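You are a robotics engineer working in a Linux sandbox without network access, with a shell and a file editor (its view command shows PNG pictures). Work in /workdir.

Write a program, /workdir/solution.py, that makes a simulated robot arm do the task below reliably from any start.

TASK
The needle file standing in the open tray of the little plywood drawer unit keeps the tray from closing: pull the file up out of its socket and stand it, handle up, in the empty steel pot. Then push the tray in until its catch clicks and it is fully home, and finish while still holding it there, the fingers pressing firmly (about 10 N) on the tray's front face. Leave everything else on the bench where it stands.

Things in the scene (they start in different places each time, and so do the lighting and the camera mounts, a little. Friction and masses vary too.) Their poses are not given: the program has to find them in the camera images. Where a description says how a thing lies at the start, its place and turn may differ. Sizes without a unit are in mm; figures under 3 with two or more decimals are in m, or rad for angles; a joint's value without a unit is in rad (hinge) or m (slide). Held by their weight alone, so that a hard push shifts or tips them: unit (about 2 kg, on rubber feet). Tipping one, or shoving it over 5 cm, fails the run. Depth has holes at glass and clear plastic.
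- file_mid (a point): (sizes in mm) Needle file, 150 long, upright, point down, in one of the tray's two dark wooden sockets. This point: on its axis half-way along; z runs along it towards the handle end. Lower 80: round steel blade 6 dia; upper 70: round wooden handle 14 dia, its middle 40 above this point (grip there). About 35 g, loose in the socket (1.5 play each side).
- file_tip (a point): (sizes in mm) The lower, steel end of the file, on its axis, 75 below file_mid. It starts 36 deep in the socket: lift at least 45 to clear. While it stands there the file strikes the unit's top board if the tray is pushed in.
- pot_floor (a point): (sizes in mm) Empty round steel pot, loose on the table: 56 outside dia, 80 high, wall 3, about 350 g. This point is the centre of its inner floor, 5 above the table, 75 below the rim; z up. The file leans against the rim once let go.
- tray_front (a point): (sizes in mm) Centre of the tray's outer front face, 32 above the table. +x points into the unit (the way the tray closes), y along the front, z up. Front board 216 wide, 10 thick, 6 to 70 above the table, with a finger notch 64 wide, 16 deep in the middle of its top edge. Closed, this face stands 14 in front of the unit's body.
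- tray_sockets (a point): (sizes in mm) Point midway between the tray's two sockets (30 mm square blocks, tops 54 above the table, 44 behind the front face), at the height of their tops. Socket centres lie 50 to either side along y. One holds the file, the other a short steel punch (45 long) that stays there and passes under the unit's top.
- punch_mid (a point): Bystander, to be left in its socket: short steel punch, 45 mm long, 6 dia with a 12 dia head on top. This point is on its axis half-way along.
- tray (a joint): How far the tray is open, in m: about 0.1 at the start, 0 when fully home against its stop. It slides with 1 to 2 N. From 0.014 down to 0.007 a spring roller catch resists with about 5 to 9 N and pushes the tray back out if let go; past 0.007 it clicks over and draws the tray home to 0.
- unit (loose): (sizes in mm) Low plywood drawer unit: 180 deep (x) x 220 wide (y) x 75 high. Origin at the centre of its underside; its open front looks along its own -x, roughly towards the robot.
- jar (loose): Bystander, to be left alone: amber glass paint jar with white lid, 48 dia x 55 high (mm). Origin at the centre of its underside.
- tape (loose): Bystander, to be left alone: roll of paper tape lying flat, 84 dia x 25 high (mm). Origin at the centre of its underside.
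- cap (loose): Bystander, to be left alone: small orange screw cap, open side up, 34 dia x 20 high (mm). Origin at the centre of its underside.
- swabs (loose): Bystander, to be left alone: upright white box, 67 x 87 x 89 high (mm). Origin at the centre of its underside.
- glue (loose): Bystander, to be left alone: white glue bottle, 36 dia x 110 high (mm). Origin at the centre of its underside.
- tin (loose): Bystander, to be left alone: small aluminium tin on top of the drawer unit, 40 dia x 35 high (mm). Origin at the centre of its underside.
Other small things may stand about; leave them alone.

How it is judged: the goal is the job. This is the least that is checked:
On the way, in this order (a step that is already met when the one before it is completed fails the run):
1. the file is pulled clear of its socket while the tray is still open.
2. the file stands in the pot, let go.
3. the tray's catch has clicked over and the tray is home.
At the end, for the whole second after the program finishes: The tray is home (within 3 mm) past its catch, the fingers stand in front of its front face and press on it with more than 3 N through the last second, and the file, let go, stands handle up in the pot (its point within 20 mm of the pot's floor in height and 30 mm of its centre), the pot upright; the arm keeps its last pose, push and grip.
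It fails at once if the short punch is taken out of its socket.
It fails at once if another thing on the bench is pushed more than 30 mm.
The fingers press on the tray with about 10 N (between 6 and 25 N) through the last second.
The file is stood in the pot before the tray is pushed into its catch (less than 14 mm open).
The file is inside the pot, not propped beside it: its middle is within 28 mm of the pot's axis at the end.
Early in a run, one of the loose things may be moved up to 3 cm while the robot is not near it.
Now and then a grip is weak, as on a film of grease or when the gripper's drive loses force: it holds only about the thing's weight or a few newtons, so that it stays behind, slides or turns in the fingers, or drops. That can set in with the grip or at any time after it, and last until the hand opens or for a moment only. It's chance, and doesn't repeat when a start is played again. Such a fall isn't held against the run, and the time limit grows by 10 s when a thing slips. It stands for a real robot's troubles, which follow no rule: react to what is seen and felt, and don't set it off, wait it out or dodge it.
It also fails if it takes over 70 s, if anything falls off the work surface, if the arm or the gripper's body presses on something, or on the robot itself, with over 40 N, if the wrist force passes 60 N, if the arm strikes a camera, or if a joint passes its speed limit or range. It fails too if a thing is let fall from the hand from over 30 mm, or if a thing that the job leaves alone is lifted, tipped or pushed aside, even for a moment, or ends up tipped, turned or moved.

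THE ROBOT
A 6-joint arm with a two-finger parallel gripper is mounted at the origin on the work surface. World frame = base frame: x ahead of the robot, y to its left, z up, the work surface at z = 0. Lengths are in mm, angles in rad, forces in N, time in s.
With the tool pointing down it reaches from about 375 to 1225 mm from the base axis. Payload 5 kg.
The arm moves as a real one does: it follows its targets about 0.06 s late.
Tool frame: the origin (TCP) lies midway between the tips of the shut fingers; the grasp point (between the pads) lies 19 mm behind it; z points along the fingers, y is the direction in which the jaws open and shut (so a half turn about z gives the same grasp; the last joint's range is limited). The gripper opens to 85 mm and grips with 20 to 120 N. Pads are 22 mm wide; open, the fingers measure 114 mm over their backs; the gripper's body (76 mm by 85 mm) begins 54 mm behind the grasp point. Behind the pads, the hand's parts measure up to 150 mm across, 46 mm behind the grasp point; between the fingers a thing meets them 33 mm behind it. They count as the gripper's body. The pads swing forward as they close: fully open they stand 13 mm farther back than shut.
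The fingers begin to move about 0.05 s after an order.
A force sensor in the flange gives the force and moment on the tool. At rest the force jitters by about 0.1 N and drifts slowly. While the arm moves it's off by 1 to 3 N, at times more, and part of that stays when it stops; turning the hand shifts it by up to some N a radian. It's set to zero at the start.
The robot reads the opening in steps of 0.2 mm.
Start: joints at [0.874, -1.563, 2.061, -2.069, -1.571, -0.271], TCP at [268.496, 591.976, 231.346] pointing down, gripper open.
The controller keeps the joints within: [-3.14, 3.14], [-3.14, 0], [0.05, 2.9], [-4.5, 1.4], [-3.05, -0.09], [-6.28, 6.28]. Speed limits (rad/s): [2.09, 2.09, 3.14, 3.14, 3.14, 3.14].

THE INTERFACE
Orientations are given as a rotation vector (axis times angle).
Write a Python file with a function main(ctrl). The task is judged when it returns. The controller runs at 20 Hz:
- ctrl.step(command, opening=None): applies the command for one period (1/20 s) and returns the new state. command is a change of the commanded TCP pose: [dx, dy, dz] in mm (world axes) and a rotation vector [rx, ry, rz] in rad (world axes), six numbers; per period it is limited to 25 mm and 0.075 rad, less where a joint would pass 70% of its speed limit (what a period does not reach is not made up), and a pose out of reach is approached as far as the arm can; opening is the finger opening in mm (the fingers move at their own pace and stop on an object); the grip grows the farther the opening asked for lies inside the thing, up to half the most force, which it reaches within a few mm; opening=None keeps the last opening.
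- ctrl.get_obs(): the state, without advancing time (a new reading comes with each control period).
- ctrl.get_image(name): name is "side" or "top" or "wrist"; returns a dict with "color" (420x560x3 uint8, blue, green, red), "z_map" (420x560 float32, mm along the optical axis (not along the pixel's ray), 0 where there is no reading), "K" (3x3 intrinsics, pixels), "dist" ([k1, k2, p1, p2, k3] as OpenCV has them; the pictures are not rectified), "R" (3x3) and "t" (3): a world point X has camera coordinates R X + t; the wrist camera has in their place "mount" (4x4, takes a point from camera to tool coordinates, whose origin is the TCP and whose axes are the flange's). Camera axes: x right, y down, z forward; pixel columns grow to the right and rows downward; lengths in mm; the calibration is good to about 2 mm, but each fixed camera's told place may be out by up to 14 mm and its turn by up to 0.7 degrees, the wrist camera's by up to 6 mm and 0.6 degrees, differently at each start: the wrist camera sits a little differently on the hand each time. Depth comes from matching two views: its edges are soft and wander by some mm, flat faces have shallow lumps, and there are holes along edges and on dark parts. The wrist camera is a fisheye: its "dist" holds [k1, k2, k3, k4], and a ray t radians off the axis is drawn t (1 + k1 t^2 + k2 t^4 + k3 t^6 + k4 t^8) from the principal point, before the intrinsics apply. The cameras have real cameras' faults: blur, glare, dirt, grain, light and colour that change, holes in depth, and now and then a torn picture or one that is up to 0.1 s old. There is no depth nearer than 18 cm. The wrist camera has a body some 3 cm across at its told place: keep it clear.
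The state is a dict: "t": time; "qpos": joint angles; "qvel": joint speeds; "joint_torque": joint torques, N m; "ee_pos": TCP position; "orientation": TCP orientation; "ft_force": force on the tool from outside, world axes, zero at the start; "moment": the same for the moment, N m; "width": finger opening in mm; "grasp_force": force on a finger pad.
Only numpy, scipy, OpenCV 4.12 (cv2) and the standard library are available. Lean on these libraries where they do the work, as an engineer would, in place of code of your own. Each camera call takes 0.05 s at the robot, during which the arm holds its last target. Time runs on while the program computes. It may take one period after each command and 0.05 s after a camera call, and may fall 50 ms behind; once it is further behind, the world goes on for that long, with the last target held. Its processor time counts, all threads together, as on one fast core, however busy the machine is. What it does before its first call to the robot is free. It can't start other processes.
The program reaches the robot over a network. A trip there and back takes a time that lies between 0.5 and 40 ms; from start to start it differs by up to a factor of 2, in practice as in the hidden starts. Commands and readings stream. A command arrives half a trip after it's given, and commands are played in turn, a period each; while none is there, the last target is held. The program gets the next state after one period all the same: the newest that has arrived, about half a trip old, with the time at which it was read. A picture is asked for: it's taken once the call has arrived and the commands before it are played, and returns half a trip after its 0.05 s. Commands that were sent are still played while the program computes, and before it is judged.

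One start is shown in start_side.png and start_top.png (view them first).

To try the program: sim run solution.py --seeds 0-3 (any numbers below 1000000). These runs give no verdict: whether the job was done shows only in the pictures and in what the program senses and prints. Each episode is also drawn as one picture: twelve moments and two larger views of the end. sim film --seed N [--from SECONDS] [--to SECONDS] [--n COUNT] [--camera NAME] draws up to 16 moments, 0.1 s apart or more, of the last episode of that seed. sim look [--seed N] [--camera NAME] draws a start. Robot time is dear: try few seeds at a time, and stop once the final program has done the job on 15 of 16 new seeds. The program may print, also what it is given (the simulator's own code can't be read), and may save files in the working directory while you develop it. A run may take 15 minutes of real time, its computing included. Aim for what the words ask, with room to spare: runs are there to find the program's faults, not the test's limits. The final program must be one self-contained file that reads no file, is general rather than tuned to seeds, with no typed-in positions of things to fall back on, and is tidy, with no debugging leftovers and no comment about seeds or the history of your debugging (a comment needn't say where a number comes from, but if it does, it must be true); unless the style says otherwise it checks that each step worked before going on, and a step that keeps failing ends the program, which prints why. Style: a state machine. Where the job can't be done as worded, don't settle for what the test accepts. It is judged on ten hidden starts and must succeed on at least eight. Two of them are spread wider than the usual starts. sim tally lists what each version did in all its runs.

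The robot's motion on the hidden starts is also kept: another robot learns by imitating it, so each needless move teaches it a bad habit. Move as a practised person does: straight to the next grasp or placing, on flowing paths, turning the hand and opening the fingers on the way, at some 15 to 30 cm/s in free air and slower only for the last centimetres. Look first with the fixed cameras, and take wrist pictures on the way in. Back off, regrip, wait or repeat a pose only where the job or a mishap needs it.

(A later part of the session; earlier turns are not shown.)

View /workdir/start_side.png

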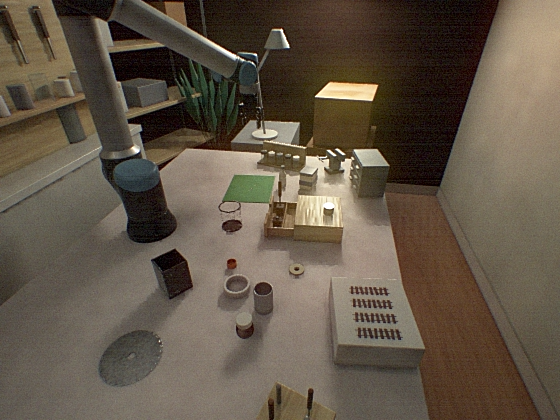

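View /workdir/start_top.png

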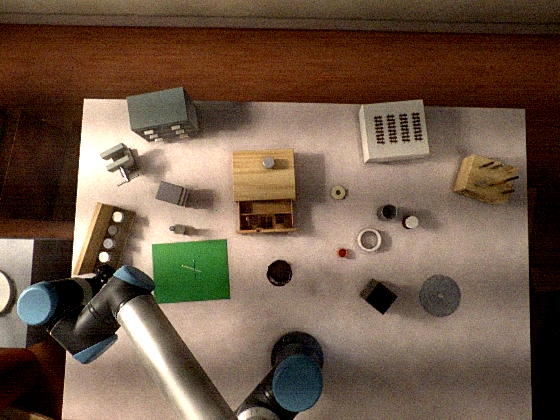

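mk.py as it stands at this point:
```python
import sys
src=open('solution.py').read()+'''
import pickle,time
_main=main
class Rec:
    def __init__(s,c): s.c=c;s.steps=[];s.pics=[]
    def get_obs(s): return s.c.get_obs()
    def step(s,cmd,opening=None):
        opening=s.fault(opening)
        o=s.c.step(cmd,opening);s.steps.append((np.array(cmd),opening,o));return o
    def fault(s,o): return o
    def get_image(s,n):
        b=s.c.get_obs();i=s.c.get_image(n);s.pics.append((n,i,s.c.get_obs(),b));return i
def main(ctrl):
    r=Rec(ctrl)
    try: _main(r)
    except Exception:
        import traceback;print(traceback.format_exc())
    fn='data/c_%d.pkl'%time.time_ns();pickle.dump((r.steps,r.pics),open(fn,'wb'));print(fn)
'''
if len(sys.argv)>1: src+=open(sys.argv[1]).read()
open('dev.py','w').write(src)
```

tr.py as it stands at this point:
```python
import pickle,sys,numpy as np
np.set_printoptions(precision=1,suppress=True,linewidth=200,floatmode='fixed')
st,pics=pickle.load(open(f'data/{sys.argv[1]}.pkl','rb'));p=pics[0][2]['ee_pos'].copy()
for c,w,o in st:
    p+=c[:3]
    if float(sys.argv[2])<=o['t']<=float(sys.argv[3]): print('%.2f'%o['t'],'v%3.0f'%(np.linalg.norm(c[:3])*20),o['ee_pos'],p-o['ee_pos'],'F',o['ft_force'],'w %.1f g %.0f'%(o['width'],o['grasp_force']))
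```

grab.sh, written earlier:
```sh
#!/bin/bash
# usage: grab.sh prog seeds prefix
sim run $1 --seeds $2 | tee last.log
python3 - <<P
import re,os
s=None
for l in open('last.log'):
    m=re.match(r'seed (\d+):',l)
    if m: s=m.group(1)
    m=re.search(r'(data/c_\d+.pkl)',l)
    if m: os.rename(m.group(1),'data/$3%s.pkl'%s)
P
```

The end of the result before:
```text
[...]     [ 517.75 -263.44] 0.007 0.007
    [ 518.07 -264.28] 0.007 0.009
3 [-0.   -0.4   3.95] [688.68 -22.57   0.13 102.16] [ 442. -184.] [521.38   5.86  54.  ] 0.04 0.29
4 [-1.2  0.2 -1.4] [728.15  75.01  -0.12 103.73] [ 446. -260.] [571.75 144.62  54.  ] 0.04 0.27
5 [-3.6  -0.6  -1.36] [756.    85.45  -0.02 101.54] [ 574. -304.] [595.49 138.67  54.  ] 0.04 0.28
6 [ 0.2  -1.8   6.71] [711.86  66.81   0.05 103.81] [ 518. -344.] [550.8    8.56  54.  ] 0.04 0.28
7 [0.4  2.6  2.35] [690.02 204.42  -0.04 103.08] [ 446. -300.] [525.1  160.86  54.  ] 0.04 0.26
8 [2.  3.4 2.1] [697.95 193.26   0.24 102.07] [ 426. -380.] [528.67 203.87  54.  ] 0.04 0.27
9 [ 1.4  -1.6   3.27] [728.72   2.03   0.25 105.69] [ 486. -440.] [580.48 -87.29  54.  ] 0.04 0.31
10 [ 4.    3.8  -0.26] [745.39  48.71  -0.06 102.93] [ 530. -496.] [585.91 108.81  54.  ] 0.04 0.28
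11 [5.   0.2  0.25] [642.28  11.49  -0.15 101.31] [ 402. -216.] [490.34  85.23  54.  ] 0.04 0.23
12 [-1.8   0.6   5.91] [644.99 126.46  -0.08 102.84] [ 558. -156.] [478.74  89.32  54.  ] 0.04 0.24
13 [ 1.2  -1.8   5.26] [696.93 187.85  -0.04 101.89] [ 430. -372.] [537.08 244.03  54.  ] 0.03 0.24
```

```bash
cd /workdir; python3 mk.py; ./grab.sh dev.py 0-2 r; python3 tr.py r0 3 30
```

```text
seed 0: ran (15.74 s, 0.2 s of it while the program computed)
  peaks (forces smoothed over 0.04 s; joint_speed as a share of its limit): {'wrist_N': 22.84, 'joint_speed': 0.28}
  printed:
      0.0 s  survey
      0.0 s  reach_file
      2.6 s  grip_file
      3.8 s  carry
      8.7 s  push
    Unit(x=np.float64(651.1485823593318), y=np.float64(56.833443928142025), yaw=np.float64(-0.13679863851569055), tray=np.float64(101.72222189712207))
    Done: the file stands in the pot and the tray is held home.
    data/c_1799216501789560324.pkl
seed 1: ran (14.58 s, 0.14 s of it while the program computed)
  peaks (forces smoothed over 0.04 s; joint_speed as a share of its limit): {'wrist_N': 22.02, 'joint_speed': 0.27}
  printed:
      0.0 s  survey
      0.0 s  reach_file
      2.9 s  grip_file
      4.1 s  carry
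      8.1 s  push
    Unit(x=np.float64(717.6412123417252), y=np.float64(138.13813078402745), yaw=np.float64(0.3318910216542235), tray=np.float64(101.28924954043958))
    Done: the file stands in the pot and the tray is held home.
    data/c_1799216499596325078.pkl
seed 2: ran (15.64 s, 0.25 s of it while the program computed)
  peaks (forces smoothed over 0.04 s; joint_speed as a share of its limit): {'wrist_N': 22.56, 'joint_speed': 0.28}
  printed:
      0.0 s  survey
      0.0 s  reach_file
      2.7 s  grip_file
      3.9 s  carry
      8.4 s  push
    Unit(x=np.float64(691.6754298858104), y=np.float64(168.24310386482588), yaw=np.float64(-0.1056206419356424), tray=np.float64(100.3126634515953))
    Done: the file stands in the pot and the tray is held home.
    data/c_1799216498700043915.pkl
seed 0 drawn, picture: /workdir/pics/film_20_0.png
seed 1 drawn, picture: /workdir/pics/film_20_1.png
seed 2 drawn, picture: /workdir/pics/film_20_2.png
3 run
3.02 v173 [499.2 127.2 185.6] [ -1.8  -0.1 -11.6] F [ 5.5 -9.9  1.5] w 45.0 g 0
3.07 v173 [497.8 127.2 177.1] [ -0.5  -0.0 -11.7] F [ 6.4 -7.2  0.5] w 45.0 g 0
3.12 v173 [497.3 127.2 168.4] [ -0.0  -0.0 -11.7] F [ 7.3 -7.7 -0.4] w 45.0 g 0
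3.17 v173 [497.2 127.2 159.8] [  0.0  -0.0 -11.7] F [ 6.4 -7.9 -0.7] w 45.0 g 0
3.22 v173 [497.3 127.1 151.1] [ -0.0   0.0 -11.7] F [ 6.5 -9.0  1.0] w 45.0 g 0
3.27 v173 [497.3 127.1 142.5] [ -0.0   0.0 -11.7] F [ 7.4 -8.0  1.0] w 45.0 g 0
3.32 v146 [497.3 127.1 133.9] [ -0.0   0.0 -10.4] F [ 8.0 -9.6 -0.6] w 45.0 g 0
3.37 v105 [497.1 127.1 126.1] [ 0.1  0.0 -7.8] F [ 6.8 -9.1 -1.4] w 45.0 g 0
3.42 v 63 [497.0 127.1 120.1] [ 0.2 -0.0 -4.9] F [ 5.9 -8.1 -0.9] w 45.0 g 0
3.47 v 22 [496.9 127.1 116.1] [ 0.3  0.0 -2.0] F [ 6.7 -7.5 -1.3] w 45.0 g 0
3.52 v  0 [496.9 127.1 114.2] [ 0.4  0.0 -0.1] F [ 7.1 -7.4 -1.3] w 45.0 g 0
3.57 v  0 [497.0 127.1 113.7] [0.3 0.0 0.3] F [ 6.8 -7.8 -0.4] w 41.4 g 0
3.62 v  0 [497.1 127.1 113.8] [0.2 0.0 0.3] F [ 6.8 -7.7 -0.4] w 34.2 g 0
3.67 v  0 [497.2 127.1 113.9] [ 0.1 -0.0  0.1] F [ 6.9 -7.7 -0.3] w 26.6 g 0
3.72 v  0 [497.2 127.1 114.0] [0.0 0.0 0.1] F [ 6.8 -7.6 -0.3] w 19.3 g 0
3.77 v  0 [497.3 127.1 114.0] [0.0 0.0 0.0] F [ 6.7 -8.2  2.1] w 12.6 g 60
3.82 v  0 [497.3 127.1 114.1] [-0.1  0.0 -0.0] F [ 6.8 -7.8  1.2] w 12.6 g 58
3.87 v 21 [497.3 127.1 114.1] [-0.1  0.0  0.9] F [ 6.9 -8.0 -0.1] w 12.6 g 58
3.92 v 60 [497.1 127.1 114.8] [0.1 0.0 3.3] F [ 7.1 -7.7 -2.3] w 12.6 g 58
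3.97 v 99 [497.0 127.1 116.9] [0.3 0.0 6.1] F [ 6.7 -7.9 -2.5] w 12.6 g 58
4.02 v139 [496.9 127.1 121.1] [ 0.3 -0.0  8.9] F [ 6.6 -6.8 -1.8] w 12.6 g 58
4.07 v178 [496.9 127.1 127.2] [ 0.4 -0.0 11.7] F [ 7.1 -8.3 -0.9] w 12.6 g 58
4.12 v218 [496.9 127.1 135.4] [ 0.4  0.0 14.3] F [ 7.8 -9.0 -2.0] w 12.6 g 58
4.17 v257 [496.9 127.2 145.6] [ 0.3 -0.0 17.0] F [ 6.8 -9.6 -2.2] w 12.6 g 58
4.22 v278 [497.0 127.1 157.7] [ 0.3 -0.0 18.8] F [ 7.4 -9.2 -0.6] w 12.6 g 58
4.27 v278 [497.1 127.1 171.2] [ 0.2 -0.1 19.2] F [ 7.3 -8.9 -0.4] w 12.6 g 58
4.32 v278 [497.2 127.0 185.2] [ 0.2 -1.2 19.0] F [ 7.0 -7.1 -0.5] w 12.6 g 58
4.37 v269 [497.4 126.1 199.2] [ 0.3 -3.1 18.2] F [ 5.5 -6.2 -1.1] w 12.6 g 58
4.42 v241 [497.7 123.9 212.6] [ 0.5 -5.2 16.0] F [ 5.3 -6.0  0.6] w 12.6 g 58
4.47 v221 [498.3 120.2 224.7] [ 0.6 -7.1 13.4] F [ 6.7 -5.2 -0.5] w 12.6 g 58
4.52 v212 [498.9 115.0 235.0] [ 0.7 -8.9 11.1] F [ 7.1 -6.5 -0.2] w 12.6 g 58
4.57 v214 [499.6 108.5 243.6] [  1.0 -10.8   9.1] F [ 7.7 -6.2 -0.4] w 12.6 g 58
4.62 v226 [500.5 100.7 250.6] [  1.2 -12.8   7.3] F [ 6.8 -6.9  0.3] w 12.6 g 58
4.67 v250 [501.5  91.3 256.4] [  1.5 -15.2   5.5] F [ 6.9 -7.6 -0.5] w 12.6 g 58
4.72 v275 [502.8  80.1 260.7] [  1.8 -17.5   3.5] F [ 6.2 -7.1  0.7] w 12.6 g 58
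4.77 v278 [504.2  67.4 263.6] [  1.8 -18.6   1.4] F [ 5.3 -8.8  1.1] w 12.6 g 58
4.82 v278 [505.8  53.8 265.0] [  1.8 -18.7   0.0] F [ 7.2 -7.9 -0.4] w 12.6 g 58
4.87 v278 [507.3  39.9 265.3] [  1.9 -18.7  -0.3] F [ 7.6 -8.3  0.1] w 12.6 g 58
4.92 v278 [508.8  26.1 265.2] [  2.0 -18.7  -0.2] F [ 7.7 -7.6 -0.0] w 12.6 g 58
4.97 v278 [510.3  12.3 265.1] [  2.0 -18.7  -0.1] F [ 7.5 -7.7  0.3] w 12.6 g 58
5.02 v278 [511.8  -1.5 265.0] [  2.0 -18.7   0.1] F [ 7.9 -8.6 -0.9] w 12.6 g 58
5.07 v278 [513.4 -15.3 265.0] [  2.1 -18.7   0.0] F [ 7.3 -8.6 -2.4] w 12.6 g 58
5.12 v278 [514.9 -29.2 265.0] [  2.1 -18.7   0.0] F [ 5.5 -7.5 -1.2] w 12.6 g 58
5.17 v278 [516.5 -43.0 265.0] [  2.1 -18.7   0.0] F [  5.9 -10.0  -2.2] w 12.6 g 58
5.22 v278 [518.0 -56.8 265.0] [  2.1 -18.7   0.0] F [ 8.5 -9.0 -0.2] w 12.6 g 58
5.27 v278 [519.6 -70.6 265.0] [  2.1 -18.7   0.0] F [ 8.0 -9.4 -0.6] w 12.6 g 58
5.32 v278 [521.2 -84.4 265.0] [  2.1 -18.7   0.0] F [ 7.5 -7.8 -2.3] w 12.6 g 58
5.37 v278 [522.7 -98.2 265.0] [  2.1 -18.7   0.0] F [ 6.4 -7.6 -0.2] w 12.6 g 58
5.42 v278 [ 524.3 -112.0  265.0] [  2.1 -18.7   0.0] F [ 6.2 -6.6 -2.2] w 12.6 g 58
5.47 v278 [ 525.8 -125.8  265.0] [  2.1 -18.7   0.0] F [ 6.0 -7.8 -0.3] w 12.6 g 58
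5.52 v278 [ 527.4 -139.6  265.0] [  2.1 -18.7   0.0] F [ 5.6 -8.9  1.4] w 12.6 g 58
5.57 v278 [ 528.9 -153.4  265.0] [  2.1 -18.7   0.0] F [ 6.1 -8.7  0.6] w 12.6 g 58
5.62 v278 [ 530.5 -167.2  265.0] [  2.1 -18.7   0.0] F [ 6.2 -6.8 -0.1] w 12.6 g 58
5.67 v278 [ 532.1 -181.0  265.0] [  2.1 -18.7   0.0] F [ 8.4 -7.3  0.8] w 12.6 g 58
5.72 v278 [ 533.6 -194.8  265.0] [  2.1 -18.7   0.0] F [ 7.5 -9.4  0.8] w 12.6 g 58
5.77 v278 [ 535.2 -208.6  265.0] [  2.1 -18.7   0.0] F [ 8.0 -8.7 -0.0] w 12.6 g 58
5.82 v278 [ 536.7 -222.4  265.0] [  2.1 -18.7   0.0] F [ 7.1 -8.7  0.2] w 12.6 g 58
5.87 v278 [ 538.3 -236.2  265.0] [  2.1 -18.7   0.0] F [ 7.4 -9.2 -0.3] w 12.6 g 58
5.92 v278 [ 539.8 -250.0  265.0] [  2.1 -18.7   0.0] F [ 7.8 -8.4  0.6] w 12.6 g 58
5.97 v278 [ 541.4 -263.8  265.0] [  2.1 -18.7   0.0] F [ 8.8 -7.5  1.5] w 12.6 g 58
6.02 v278 [ 543.0 -277.6  265.0] [  2.1 -18.7   0.0] F [ 6.8 -7.2  0.4] w 12.6 g 58
6.07 v278 [ 544.5 -291.4  265.0] [  2.1 -18.7  -0.3] F [ 6.9 -6.4  0.4] w 12.6 g 58
6.12 v278 [ 546.1 -305.2  264.7] [  2.0 -18.6  -1.3] F [ 6.5 -7.2  0.2] w 12.6 g 58
6.17 v277 [ 547.7 -319.0  263.9] [  2.0 -18.3  -3.0] F [ 6.1 -8.5  1.4] w 12.6 g 58
6.22 v249 [ 549.2 -332.6  261.9] [  1.7 -16.5  -4.8] F [  6.6 -11.0   1.3] w 12.6 g 58
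6.27 v212 [ 550.7 -345.0  258.6] [  1.4 -13.5  -6.3] F [  5.4 -10.2   0.5] w 12.6 g 58
6.32 v182 [ 551.8 -355.4  254.2] [  1.0 -10.3  -7.6] F [  5.7 -10.5   1.4] w 12.6 g 58
6.37 v166 [ 552.7 -363.3  248.8] [ 0.8 -7.4 -8.6] F [ 6.6 -9.9 -0.0] w 12.6 g 58
6.42 v164 [ 553.3 -369.2  242.5] [ 0.5 -4.9 -9.8] F [ 5.5 -8.7 -0.5] w 12.6 g 58
6.47 v148 [ 553.7 -373.2  235.4] [  0.2  -2.5 -10.0] F [ 6.1 -9.8 -0.1] w 12.6 g 58
6.52 v109 [ 553.9 -375.3  228.1] [ 0.1 -0.7 -8.1] F [  5.7 -10.0  -1.8] w 12.6 g 58
6.63 v110 [ 553.6 -375.9  219.0] [-0.2 -1.3 -4.3] F [ 6.8 -6.7  1.2] w 12.6 g 58
6.68 v149 [ 553.7 -377.0  216.3] [-1.6 -2.5 -8.5] F [ 9.0 -7.0  2.4] w 12.6 g 58
6.73 v170 [ 552.8 -378.9  210.5] [ -2.5  -3.7 -10.4] F [ 7.1 -7.7  1.1] w 12.6 g 58
6.78 v170 [ 551.1 -381.6  203.0] [ -2.2  -3.4 -10.9] F [ 6.3 -8.7 -0.2] w 12.6 g 58
6.83 v170 [ 549.6 -384.1  195.0] [ -1.5  -2.3 -11.3] F [ 7.3 -9.1  0.4] w 12.6 g 58
6.88 v170 [ 548.5 -385.9  186.7] [ -0.7  -1.0 -11.5] F [ 7.5 -8.6  1.6] w 12.6 g 58
6.93 v170 [ 548.0 -386.8  178.3] [ -0.2  -0.1 -11.5] F [ 6.6 -8.1  0.8] w 12.6 g 58
6.98 v170 [ 547.8 -387.0  169.8] [ -0.0   0.1 -11.5] F [ 7.1 -7.8  0.2] w 12.6 g 58
7.03 v170 [ 547.8 -387.0  161.2] [  0.0   0.1 -11.4] F [ 7.8 -8.9  0.2] w 12.6 g 58
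7.08 v170 [ 547.8 -386.9  152.7] [  0.0   0.1 -11.4] F [ 7.2 -7.6  0.3] w 12.6 g 58
7.13 v170 [ 547.8 -386.9  144.3] [  0.0   0.0 -11.4] F [ 6.3 -7.4  1.1] w 12.6 g 58
7.18 v162 [ 547.8 -386.9  135.8] [  0.0   0.0 -11.0] F [ 6.5 -7.0  0.4] w 12.6 g 58
7.23 v124 [ 547.8 -386.9  127.6] [ 0.0 -0.0 -9.1] F [ 7.1 -6.4 -1.6] w 12.6 g 58
7.28 v 85 [ 547.7 -386.8  120.7] [ 0.1 -0.1 -6.4] F [ 7.3 -8.2 -1.9] w 12.6 g 58
7.33 v 45 [ 547.6 -386.7  115.6] [ 0.2 -0.2 -3.6] F [ 7.3 -8.2 -1.9] w 12.6 g 58
7.38 v 24 [ 547.5 -386.6  112.4] [ 0.3 -0.3 -1.6] F [ 7.1 -7.8 -1.0] w 12.6 g 58
7.43 v 24 [ 547.6 -386.7  110.8] [ 0.2 -0.2 -1.2] F [ 7.0 -7.6 -0.6] w 12.6 g 58
7.48 v 24 [ 547.7 -386.8  109.7] [ 0.1 -0.1 -1.3] F [ 7.3 -7.6 -0.4] w 12.6 g 58
7.53 v 24 [ 547.7 -386.9  108.6] [ 0.1 -0.0 -1.5] F [ 7.4 -7.4 -0.3] w 12.6 g 58
7.58 v 24 [ 547.8 -386.9  107.5] [ 0.0 -0.0 -1.5] F [ 7.7 -7.6 -0.5] w 12.6 g 58
7.63 v 24 [ 547.8 -386.9  106.3] [ 0.0 -0.0 -1.6] F [ 7.0 -7.6 -0.4] w 12.6 g 58
7.68 v 24 [ 547.8 -386.9  105.1] [ 0.0 -0.0 -1.6] F [ 6.6 -7.7 -0.1] w 12.6 g 58
7.73 v 24 [ 547.8 -386.9  103.9] [ 0.0  0.0 -1.6] F [ 7.0 -7.1 -0.3] w 12.6 g 58
7.78 v 24 [ 547.8 -386.9  102.7] [ 0.0 -0.0 -1.6] F [ 7.4 -7.1 -0.6] w 12.6 g 58
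7.83 v 24 [ 547.8 -386.9  101.4] [ 0.0 -0.0 -1.6] F [ 7.1 -7.5 -0.0] w 12.6 g 58
7.88 v 24 [ 548.0 -387.1  100.5] [-0.2  0.2 -1.9] F [ 6.2 -6.0 17.5] w 12.6 g 60
7.93 v  0 [ 548.4 -387.6  100.1] [-0.6  0.7 -1.5] F [ 5.2 -3.4 27.0] w 12.6 g 62
7.98 v  0 [ 548.5 -387.7   99.8] [-0.7  0.8 -1.2] F [ 6.5 -8.3 -0.2] w 16.0 g 0
8.03 v  0 [ 548.0 -387.1   99.0] [-0.2  0.2 -0.3] F [ 6.8 -7.8 -0.4] w 23.4 g 0
8.08 v  0 [ 547.8 -386.9   98.7] [-0.0  0.0 -0.0] F [ 7.3 -7.5  0.0] w 30.8 g 0
8.13 v  0 [ 547.8 -386.9   98.7] [-0.0  0.0 -0.0] F [ 7.4 -7.7 -0.1] w 38.3 g 0
8.18 v  0 [ 547.8 -386.9   98.6] [-0.0 -0.0  0.0] F [ 7.3 -7.7  0.2] w 44.5 g 0
8.23 v 24 [ 547.8 -386.9   98.7] [ 0.0 -0.0  1.1] F [ 7.4 -7.7 -0.2] w 45.0 g 0
8.28 v 67 [ 547.7 -386.8   99.4] [ 0.1 -0.1  3.7] F [ 7.4 -7.7 -1.4] w 45.0 g 0
8.33 v111 [ 547.6 -386.7  101.9] [ 0.2 -0.2  6.9] F [ 7.2 -9.2 -1.1] w 45.0 g 0
8.38 v155 [ 547.6 -386.6  106.5] [ 0.2 -0.2 10.0] F [ 6.4 -8.2 -1.2] w 45.0 g 0
8.43 v199 [ 547.5 -386.6  113.3] [ 0.3 -0.3 13.1] F [ 6.1 -8.8 -1.9] w 45.0 g 0
8.48 v243 [ 547.5 -386.6  122.5] [ 0.3 -0.3 16.1] F [ 6.6 -8.4 -0.9] w 45.0 g 0
8.53 v248 [ 547.6 -386.6  133.8] [ 0.2 -0.3 17.2] F [ 7.0 -6.6 -1.9] w 45.0 g 0
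8.58 v204 [ 547.7 -386.8  146.1] [ 0.1 -0.1 15.1] F [ 7.1 -7.7 -0.8] w 45.0 g 0
8.63 v160 [ 547.9 -387.0  157.4] [-0.1  0.1 11.8] F [ 7.4 -9.7 -0.1] w 45.0 g 0
8.68 v116 [ 548.0 -387.1  166.5] [-0.2  0.2  8.5] F [ 7.1 -8.6  0.3] w 45.0 g 0
8.80 v110 [ 548.2 -387.3  176.2] [-0.4  0.4  4.4] F [ 7.7 -8.0 -2.1] w 45.0 g 0
8.85 v150 [ 547.7 -386.8  178.9] [ 0.1 -0.1  9.1] F [ 6.1 -7.2 -3.6] w 41.4 g 0
8.90 v150 [ 547.6 -386.6  185.0] [ 0.2 -0.3 10.6] F [ 7.0 -8.7 -1.7] w 34.2 g 0
8.95 v111 [ 547.7 -386.8  192.4] [ 0.1 -0.0  8.7] F [ 5.0 -9.0 -0.3] w 26.6 g 0
9.00 v 89 [ 547.9 -386.8  199.0] [-0.5  1.5  6.2] F [ 7.0 -9.5  1.6] w 19.3 g 0
9.05 v109 [ 547.7 -385.8  204.0] [-1.2  4.3  5.1] F [  6.5 -10.2   0.3] w 11.7 g 0
9.10 v148 [ 546.9 -382.8  207.9] [-2.0  7.8  4.6] F [  6.8 -10.1  -0.2] w 4.1 g 0
9.15 v188 [ 545.5 -377.4  211.4] [-2.8 11.1  3.8] F [ 8.1 -9.8  0.6] w 0.2 g 0
9.20 v228 [ 543.6 -369.6  214.3] [-3.5 14.1  3.1] F [  7.7 -10.9  -0.4] w 0.0 g 0
9.25 v267 [ 541.1 -359.5  216.7] [-4.2 16.9  2.1] F [ 7.6 -9.9  0.5] w 0.0 g 0
9.30 v280 [ 538.2 -347.3  218.4] [-4.6 18.4  1.3] F [ 6.8 -9.5 -0.6] w 0.0 g 0
9.35 v280 [ 534.9 -334.0  219.5] [-4.7 18.6  0.5] F [ 7.8 -8.4 -0.1] w 0.0 g 0
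9.40 v280 [ 531.5 -320.3  220.0] [-4.6 18.5  0.1] F [ 5.3 -8.5  1.8] w 0.0 g 0
9.45 v280 [ 528.2 -306.6  220.1] [-4.6 18.5 -0.1] F [ 7.4 -8.0  1.2] w 0.0 g 0
9.50 v280 [ 524.8 -293.0  220.1] [-4.6 18.4 -0.1] F [ 6.1 -7.9  0.3] w 0.0 g 0
9.55 v280 [ 521.5 -279.4  220.1] [-4.5 18.4 -0.0] F [ 7.6 -8.0 -1.0] w 0.0 g 0
9.60 v280 [ 518.1 -265.8  220.1] [-4.5 18.3 -0.0] F [ 9.2 -9.5  2.0] w 0.0 g 0
9.65 v280 [ 514.8 -252.2  220.1] [-4.6 18.3 -0.0] F [ 8.5 -9.5  0.3] w 0.0 g 0
9.70 v280 [ 511.5 -238.6  220.0] [-4.6 18.3 -0.0] F [ 7.5 -7.7 -0.5] w 0.0 g 0
9.75 v280 [ 508.2 -225.0  220.0] [-4.6 18.3 -0.0] F [ 6.9 -9.0 -0.1] w 0.0 g 0
9.80 v280 [ 504.8 -211.4  220.0] [-4.6 18.3 -0.0] F [ 7.0 -7.8  0.4] w 0.0 g 0
9.85 v280 [ 501.5 -197.8  220.0] [-4.6 18.3 -0.0] F [ 6.7 -8.2  0.7] w 0.0 g 0
9.90 v280 [ 498.1 -184.2  220.0] [-4.6 18.3 -0.0] F [ 5.7 -7.2 -0.9] w 0.0 g 0
9.95 v280 [ 494.8 -170.6  220.1] [-4.6 18.3 -0.0] F [ 6.4 -7.4 -1.0] w 0.0 g 0
10.00 v280 [ 491.5 -157.0  220.0] [-4.6 18.3 -0.0] F [ 7.0 -6.4 -1.1] w 0.0 g 0
10.05 v280 [ 488.1 -143.4  220.0] [-4.5 18.3  0.0] F [ 6.9 -6.3 -0.7] w 0.0 g 0
10.10 v280 [ 484.8 -129.8  220.0] [-4.6 18.3 -0.0] F [ 8.2 -8.2 -0.1] w 0.0 g 0
10.15 v280 [ 481.5 -116.2  220.0] [-4.6 18.3 -0.0] F [ 7.1 -6.3 -1.4] w 0.0 g 0
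10.20 v280 [ 478.2 -102.6  220.0] [-4.6 18.3 -0.0] F [ 6.3 -6.8 -1.2] w 0.0 g 0
10.25 v280 [474.8 -89.0 220.0] [-4.6 18.3 -0.0] F [ 4.9 -7.5 -0.1] w 0.0 g 0
10.30 v280 [471.5 -75.5 220.0] [-4.6 18.3 -0.0] F [ 7.3 -8.9  0.7] w 0.0 g 0
10.35 v280 [468.2 -61.8 220.0] [-4.6 18.3 -0.0] F [ 7.0 -9.7 -1.2] w 0.0 g 0
10.40 v280 [464.8 -48.3 220.0] [-4.6 18.3 -0.0] F [ 6.3 -7.3  0.5] w 0.0 g 0
10.45 v280 [461.6 -34.7 220.1] [-4.6 18.4 -0.1] F [ 6.6 -6.9 -0.9] w 0.0 g 0
10.50 v280 [458.2 -21.1 220.0] [-4.6 18.3 -0.0] F [ 7.4 -8.9  1.3] w 0.0 g 0
10.55 v280 [454.8  -7.5 220.0] [-4.6 18.3 -0.0] F [ 7.9 -8.5  0.8] w 0.0 g 0
10.60 v280 [451.5   6.1 220.0] [-4.6 18.3 -0.3] F [ 7.8 -9.0  0.2] w 0.0 g 0
10.65 v280 [448.2  19.7 219.8] [-4.6 18.3 -1.3] F [ 7.8 -9.2  1.6] w 0.0 g 0
10.70 v279 [445.0  33.2 218.9] [-4.6 18.1 -2.9] F [ 8.6 -9.1  2.8] w 0.0 g 0
10.75 v253 [441.7  46.5 217.0] [-4.3 16.5 -4.7] F [ 6.5 -9.1  2.4] w 0.0 g 0
10.80 v214 [438.7  58.7 213.7] [-3.5 13.6 -6.2] F [ 5.1 -8.5  1.2] w 0.0 g 0
10.85 v185 [436.2  68.9 209.3] [-2.7 10.5 -7.4] F [ 5.8 -7.6 -0.3] w 0.0 g 0
10.90 v167 [434.2  76.8 203.9] [-2.0  7.7 -8.6] F [ 7.7 -7.3  0.3] w 0.0 g 0
10.95 v165 [432.8  82.6 197.7] [-1.4  5.2 -9.9] F [ 7.9 -7.5  0.6] w 0.0 g 0
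11.00 v149 [431.8  86.6 190.6] [ -0.8   2.7 -10.1] F [ 7.0 -6.9 -0.4] w 0.0 g 0
11.05 v110 [431.2  88.9 183.3] [-0.2  0.8 -8.2] F [ 8.4 -6.6 -0.6] w 0.0 g 0
11.18 v107 [430.5  89.9 174.2] [-0.1 -0.1 -4.5] F [ 6.2 -7.6  1.7] w 0.0 g 0
11.22 v145 [430.7  89.7 171.3] [-1.6 -0.0 -8.7] F [ 7.6 -7.4  2.2] w 0.0 g 0
11.28 v183 [429.9  89.7 165.3] [ -2.8  -0.1 -11.6] F [ 6.6 -7.7  2.2] w 0.0 g 0
11.32 v221 [428.2  89.5 157.0] [ -3.5  -0.2 -14.2] F [ 5.7 -8.5  1.4] w 0.0 g 0
11.38 v259 [426.0  89.3 146.9] [ -4.1  -0.3 -16.7] F [ 7.3 -8.7  1.5] w 0.0 g 0
11.43 v273 [423.4  89.0 134.9] [ -3.4  -0.2 -18.2] F [ 6.7 -9.8 -1.6] w 0.0 g 0
11.47 v273 [421.2  88.8 121.6] [ -1.6  -0.1 -18.6] F [ 6.5 -8.0 -2.4] w 0.0 g 0
11.53 v273 [420.0  88.8 107.9] [ -0.4  -0.0 -18.6] F [ 5.8 -8.2 -1.3] w 0.0 g 0
11.57 v269 [419.7  88.7  94.2] [ -0.1   0.0 -18.3] F [ 6.9 -7.8  0.4] w 0.0 g 0
11.62 v236 [419.7  88.7  80.7] [ -0.1   0.0 -16.7] F [ 6.3 -8.8  0.3] w 0.0 g 0
11.68 v198 [419.5  88.7  68.3] [  0.1   0.0 -14.1] F [ 6.8 -9.1 -0.1] w 0.0 g 0
11.72 v160 [419.4  88.8  57.6] [  0.2  -0.0 -11.4] F [ 7.2 -8.9  0.1] w 0.0 g 0
11.78 v121 [419.3  88.8  48.8] [ 1.1 -0.2 -8.7] F [ 6.5 -8.5 -0.7] w 0.0 g 0
11.82 v 93 [419.9  88.7  42.1] [ 2.7 -0.4 -6.1] F [ 5.0 -8.2 -0.8] w 0.0 g 0
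11.88 v 89 [421.5  88.5  37.2] [ 4.7 -0.7 -3.8] F [ 5.3 -8.4 -1.4] w 0.0 g 0
11.93 v 93 [424.5  88.1  34.1] [ 6.1 -0.9 -1.9] F [ 6.9 -8.4 -0.7] w 0.0 g 0
11.97 v 58 [428.5  87.5  32.4] [ 5.0 -0.7 -0.3] F [ 7.6 -8.6 -1.4] w 0.0 g 0
12.03 v 61 [432.2  87.0  31.9] [ 4.3 -0.6  0.1] F [ 7.0 -8.5 -0.8] w 0.0 g 0
12.07 v 95 [435.4  86.5  31.8] [ 5.8 -0.8  0.2] F [ 4.9 -6.7 -1.1] w 0.0 g 0
12.12 v101 [439.3  86.0  31.8] [ 6.9 -0.9  0.2] F [ 4.9 -8.6  0.7] w 0.0 g 1
12.18 v101 [444.1  85.3  31.8] [ 7.0 -1.0  0.2] F [ 4.9 -8.3 -1.2] w 0.0 g 1
12.22 v101 [449.1  84.7  31.8] [ 7.1 -1.0  0.2] F [ 4.8 -8.4 -0.1] w 0.0 g 1
12.28 v101 [454.1  83.9  31.9] [ 7.0 -0.9  0.2] F [ 4.3 -7.4 -0.9] w 0.0 g 1
12.32 v101 [459.1  83.2  31.9] [ 7.0 -0.9  0.2] F [ 4.6 -8.0 -0.5] w 0.0 g 1
12.38 v101 [464.1  82.6  31.9] [ 7.0 -0.9  0.2] F [ 4.4 -8.7 -1.2] w 0.0 g 1
12.43 v101 [469.1  81.9  31.9] [ 7.0 -0.9  0.2] F [ 4.3 -8.3 -0.5] w 0.0 g 1
12.47 v101 [474.1  81.2  31.9] [ 7.0 -0.9  0.1] F [ 4.1 -8.4  0.5] w 0.0 g 1
12.53 v101 [479.1  80.5  31.9] [ 7.0 -0.9  0.1] F [ 4.3 -7.8 -0.2] w 0.0 g 1
12.57 v101 [484.1  79.8  31.9] [ 6.9 -0.9  0.1] F [ 4.9 -8.0 -0.1] w 0.0 g 1
12.62 v101 [489.1  79.1  31.9] [ 6.9 -0.9  0.1] F [ 4.4 -8.8  0.0] w 0.0 g 1
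12.68 v101 [494.0  78.4  31.9] [ 6.9 -0.9  0.1] F [ 4.2 -9.3 -0.2] w 0.0 g 1
12.72 v101 [499.0  77.7  31.9] [ 7.0 -0.9  0.1] F [ 4.6 -9.2  0.5] w 0.0 g 1
12.78 v101 [504.0  77.0  31.9] [ 7.0 -0.9  0.1] F [ 4.8 -8.7 -0.7] w 0.0 g 1
12.82 v 85 [508.9  76.4  31.9] [ 6.2 -0.8  0.1] F [ 5.2 -9.1 -0.2] w 0.0 g 1
12.88 v 46 [513.4  75.7  31.9] [ 4.0 -0.5  0.1] F [ 5.9 -8.6 -0.7] w 0.0 g 1
12.93 v 25 [516.5  75.3  32.0] [ 2.2 -0.2  0.0] F [ 6.5 -9.2 -0.8] w 0.0 g 1
12.97 v 25 [518.3  75.1  32.0] [ 1.7 -0.1  0.0] F [ 6.1 -8.9  0.8] w 0.0 g 1
13.03 v 25 [519.5  74.9  31.9] [ 1.7 -0.2  0.1] F [ 5.6 -9.0  0.8] w 0.0 g 1
13.07 v 25 [520.4  74.8  31.8] [ 2.0 -0.2  0.2] F [-2.1 -7.9  8.8] w 0.0 g 5
13.12 v 25 [521.5  74.7  31.8] [ 2.2 -0.3  0.2] F [-1.6 -8.4  7.9] w 0.0 g 4
13.18 v 25 [522.8  74.5  31.8] [ 2.1 -0.2  0.2] F [-0.2 -8.4  6.1] w 0.0 g 3
13.22 v 25 [524.1  74.3  31.9] [ 2.1 -0.2  0.2] F [ 0.9 -9.0  4.5] w 0.0 g 3
13.28 v 25 [525.4  74.1  31.9] [ 2.0 -0.2  0.2] F [ 1.8 -8.8  2.6] w 0.0 g 2
13.32 v 25 [526.7  73.9  31.9] [ 2.0 -0.2  0.1] F [ 3.2 -9.4  2.3] w 0.0 g 2
13.38 v 25 [528.1  73.7  31.9] [ 1.9 -0.2  0.1] F [ 4.2 -8.5  1.1] w 0.0 g 1
13.43 v 25 [529.3  73.6  31.9] [ 1.9 -0.2  0.1] F [ 5.2 -7.9  0.7] w 0.0 g 1
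13.47 v 25 [530.6  73.4  31.9] [ 1.8 -0.2  0.1] F [ 5.7 -7.5 -0.0] w 0.0 g 0
13.53 v 17 [532.0  73.2  32.0] [ 1.3 -0.2  0.0] F [ 6.6 -7.1 -0.1] w 0.0 g 0
13.57 v  8 [533.0  73.1  32.0] [ 0.7 -0.1  0.0] F [ 7.1 -7.8 -0.4] w 0.0 g 0
13.62 v  8 [533.6  73.0  32.0] [ 0.5 -0.0 -0.0] F [ 3.3 -7.6  1.3] w 0.0 g 2
13.68 v  8 [533.7  73.0  31.9] [ 0.8 -0.1  0.1] F [-3.8 -7.2 10.4] w 0.0 g 5
13.72 v  0 [533.8  73.0  31.8] [ 0.7 -0.1  0.2] F [-4.4 -7.1 10.5] w 0.0 g 6
13.78 v  0 [533.9  73.0  31.8] [ 0.5 -0.1  0.2] F [-3.6 -7.1  9.9] w 0.0 g 5
13.82 v  0 [533.9  73.0  31.8] [ 0.5 -0.1  0.2] F [-3.4 -7.1  9.9] w 0.0 g 5
13.88 v  0 [533.9  73.0  31.8] [ 0.5 -0.1  0.2] F [-3.3 -7.1  9.6] w 0.0 g 5
13.93 v  0 [533.9  73.0  31.8] [ 0.5 -0.1  0.2] F [-3.0 -7.3  9.5] w 0.0 g 5
13.97 v  0 [533.9  73.0  31.8] [ 0.5 -0.1  0.2] F [-3.2 -7.2  9.4] w 0.0 g 5
14.03 v  0 [533.9  73.0  31.9] [ 0.5 -0.1  0.2] F [-3.0 -7.2  9.3] w 0.0 g 5
14.07 v  0 [533.9  73.0  31.8] [ 0.5 -0.1  0.2] F [-3.0 -7.2  9.2] w 0.0 g 5
14.12 v  0 [533.9  73.0  31.8] [ 0.5 -0.1  0.2] F [-3.1 -7.2  9.2] w 0.0 g 5
14.18 v  0 [533.9  73.0  31.8] [ 0.5 -0.1  0.2] F [-3.1 -7.1  9.3] w 0.0 g 5
14.22 v  0 [533.9  73.0  31.8] [ 0.5 -0.1  0.2] F [-3.0 -7.0  9.3] w 0.0 g 5
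14.28 v  0 [533.9  73.0  31.8] [ 0.5 -0.1  0.2] F [-3.0 -7.2  9.4] w 0.0 g 5
14.32 v  0 [533.9  73.0  31.9] [ 0.5 -0.1  0.2] F [-2.9 -7.1  9.2] w 0.0 g 5
14.38 v  0 [533.9  73.0  31.8] [ 0.5 -0.1  0.2] F [-3.1 -7.1  9.4] w 0.0 g 5
14.43 v  0 [533.9  73.0  31.8] [ 0.5 -0.1  0.2] F [-3.0 -7.2  9.2] w 0.0 g 5
```

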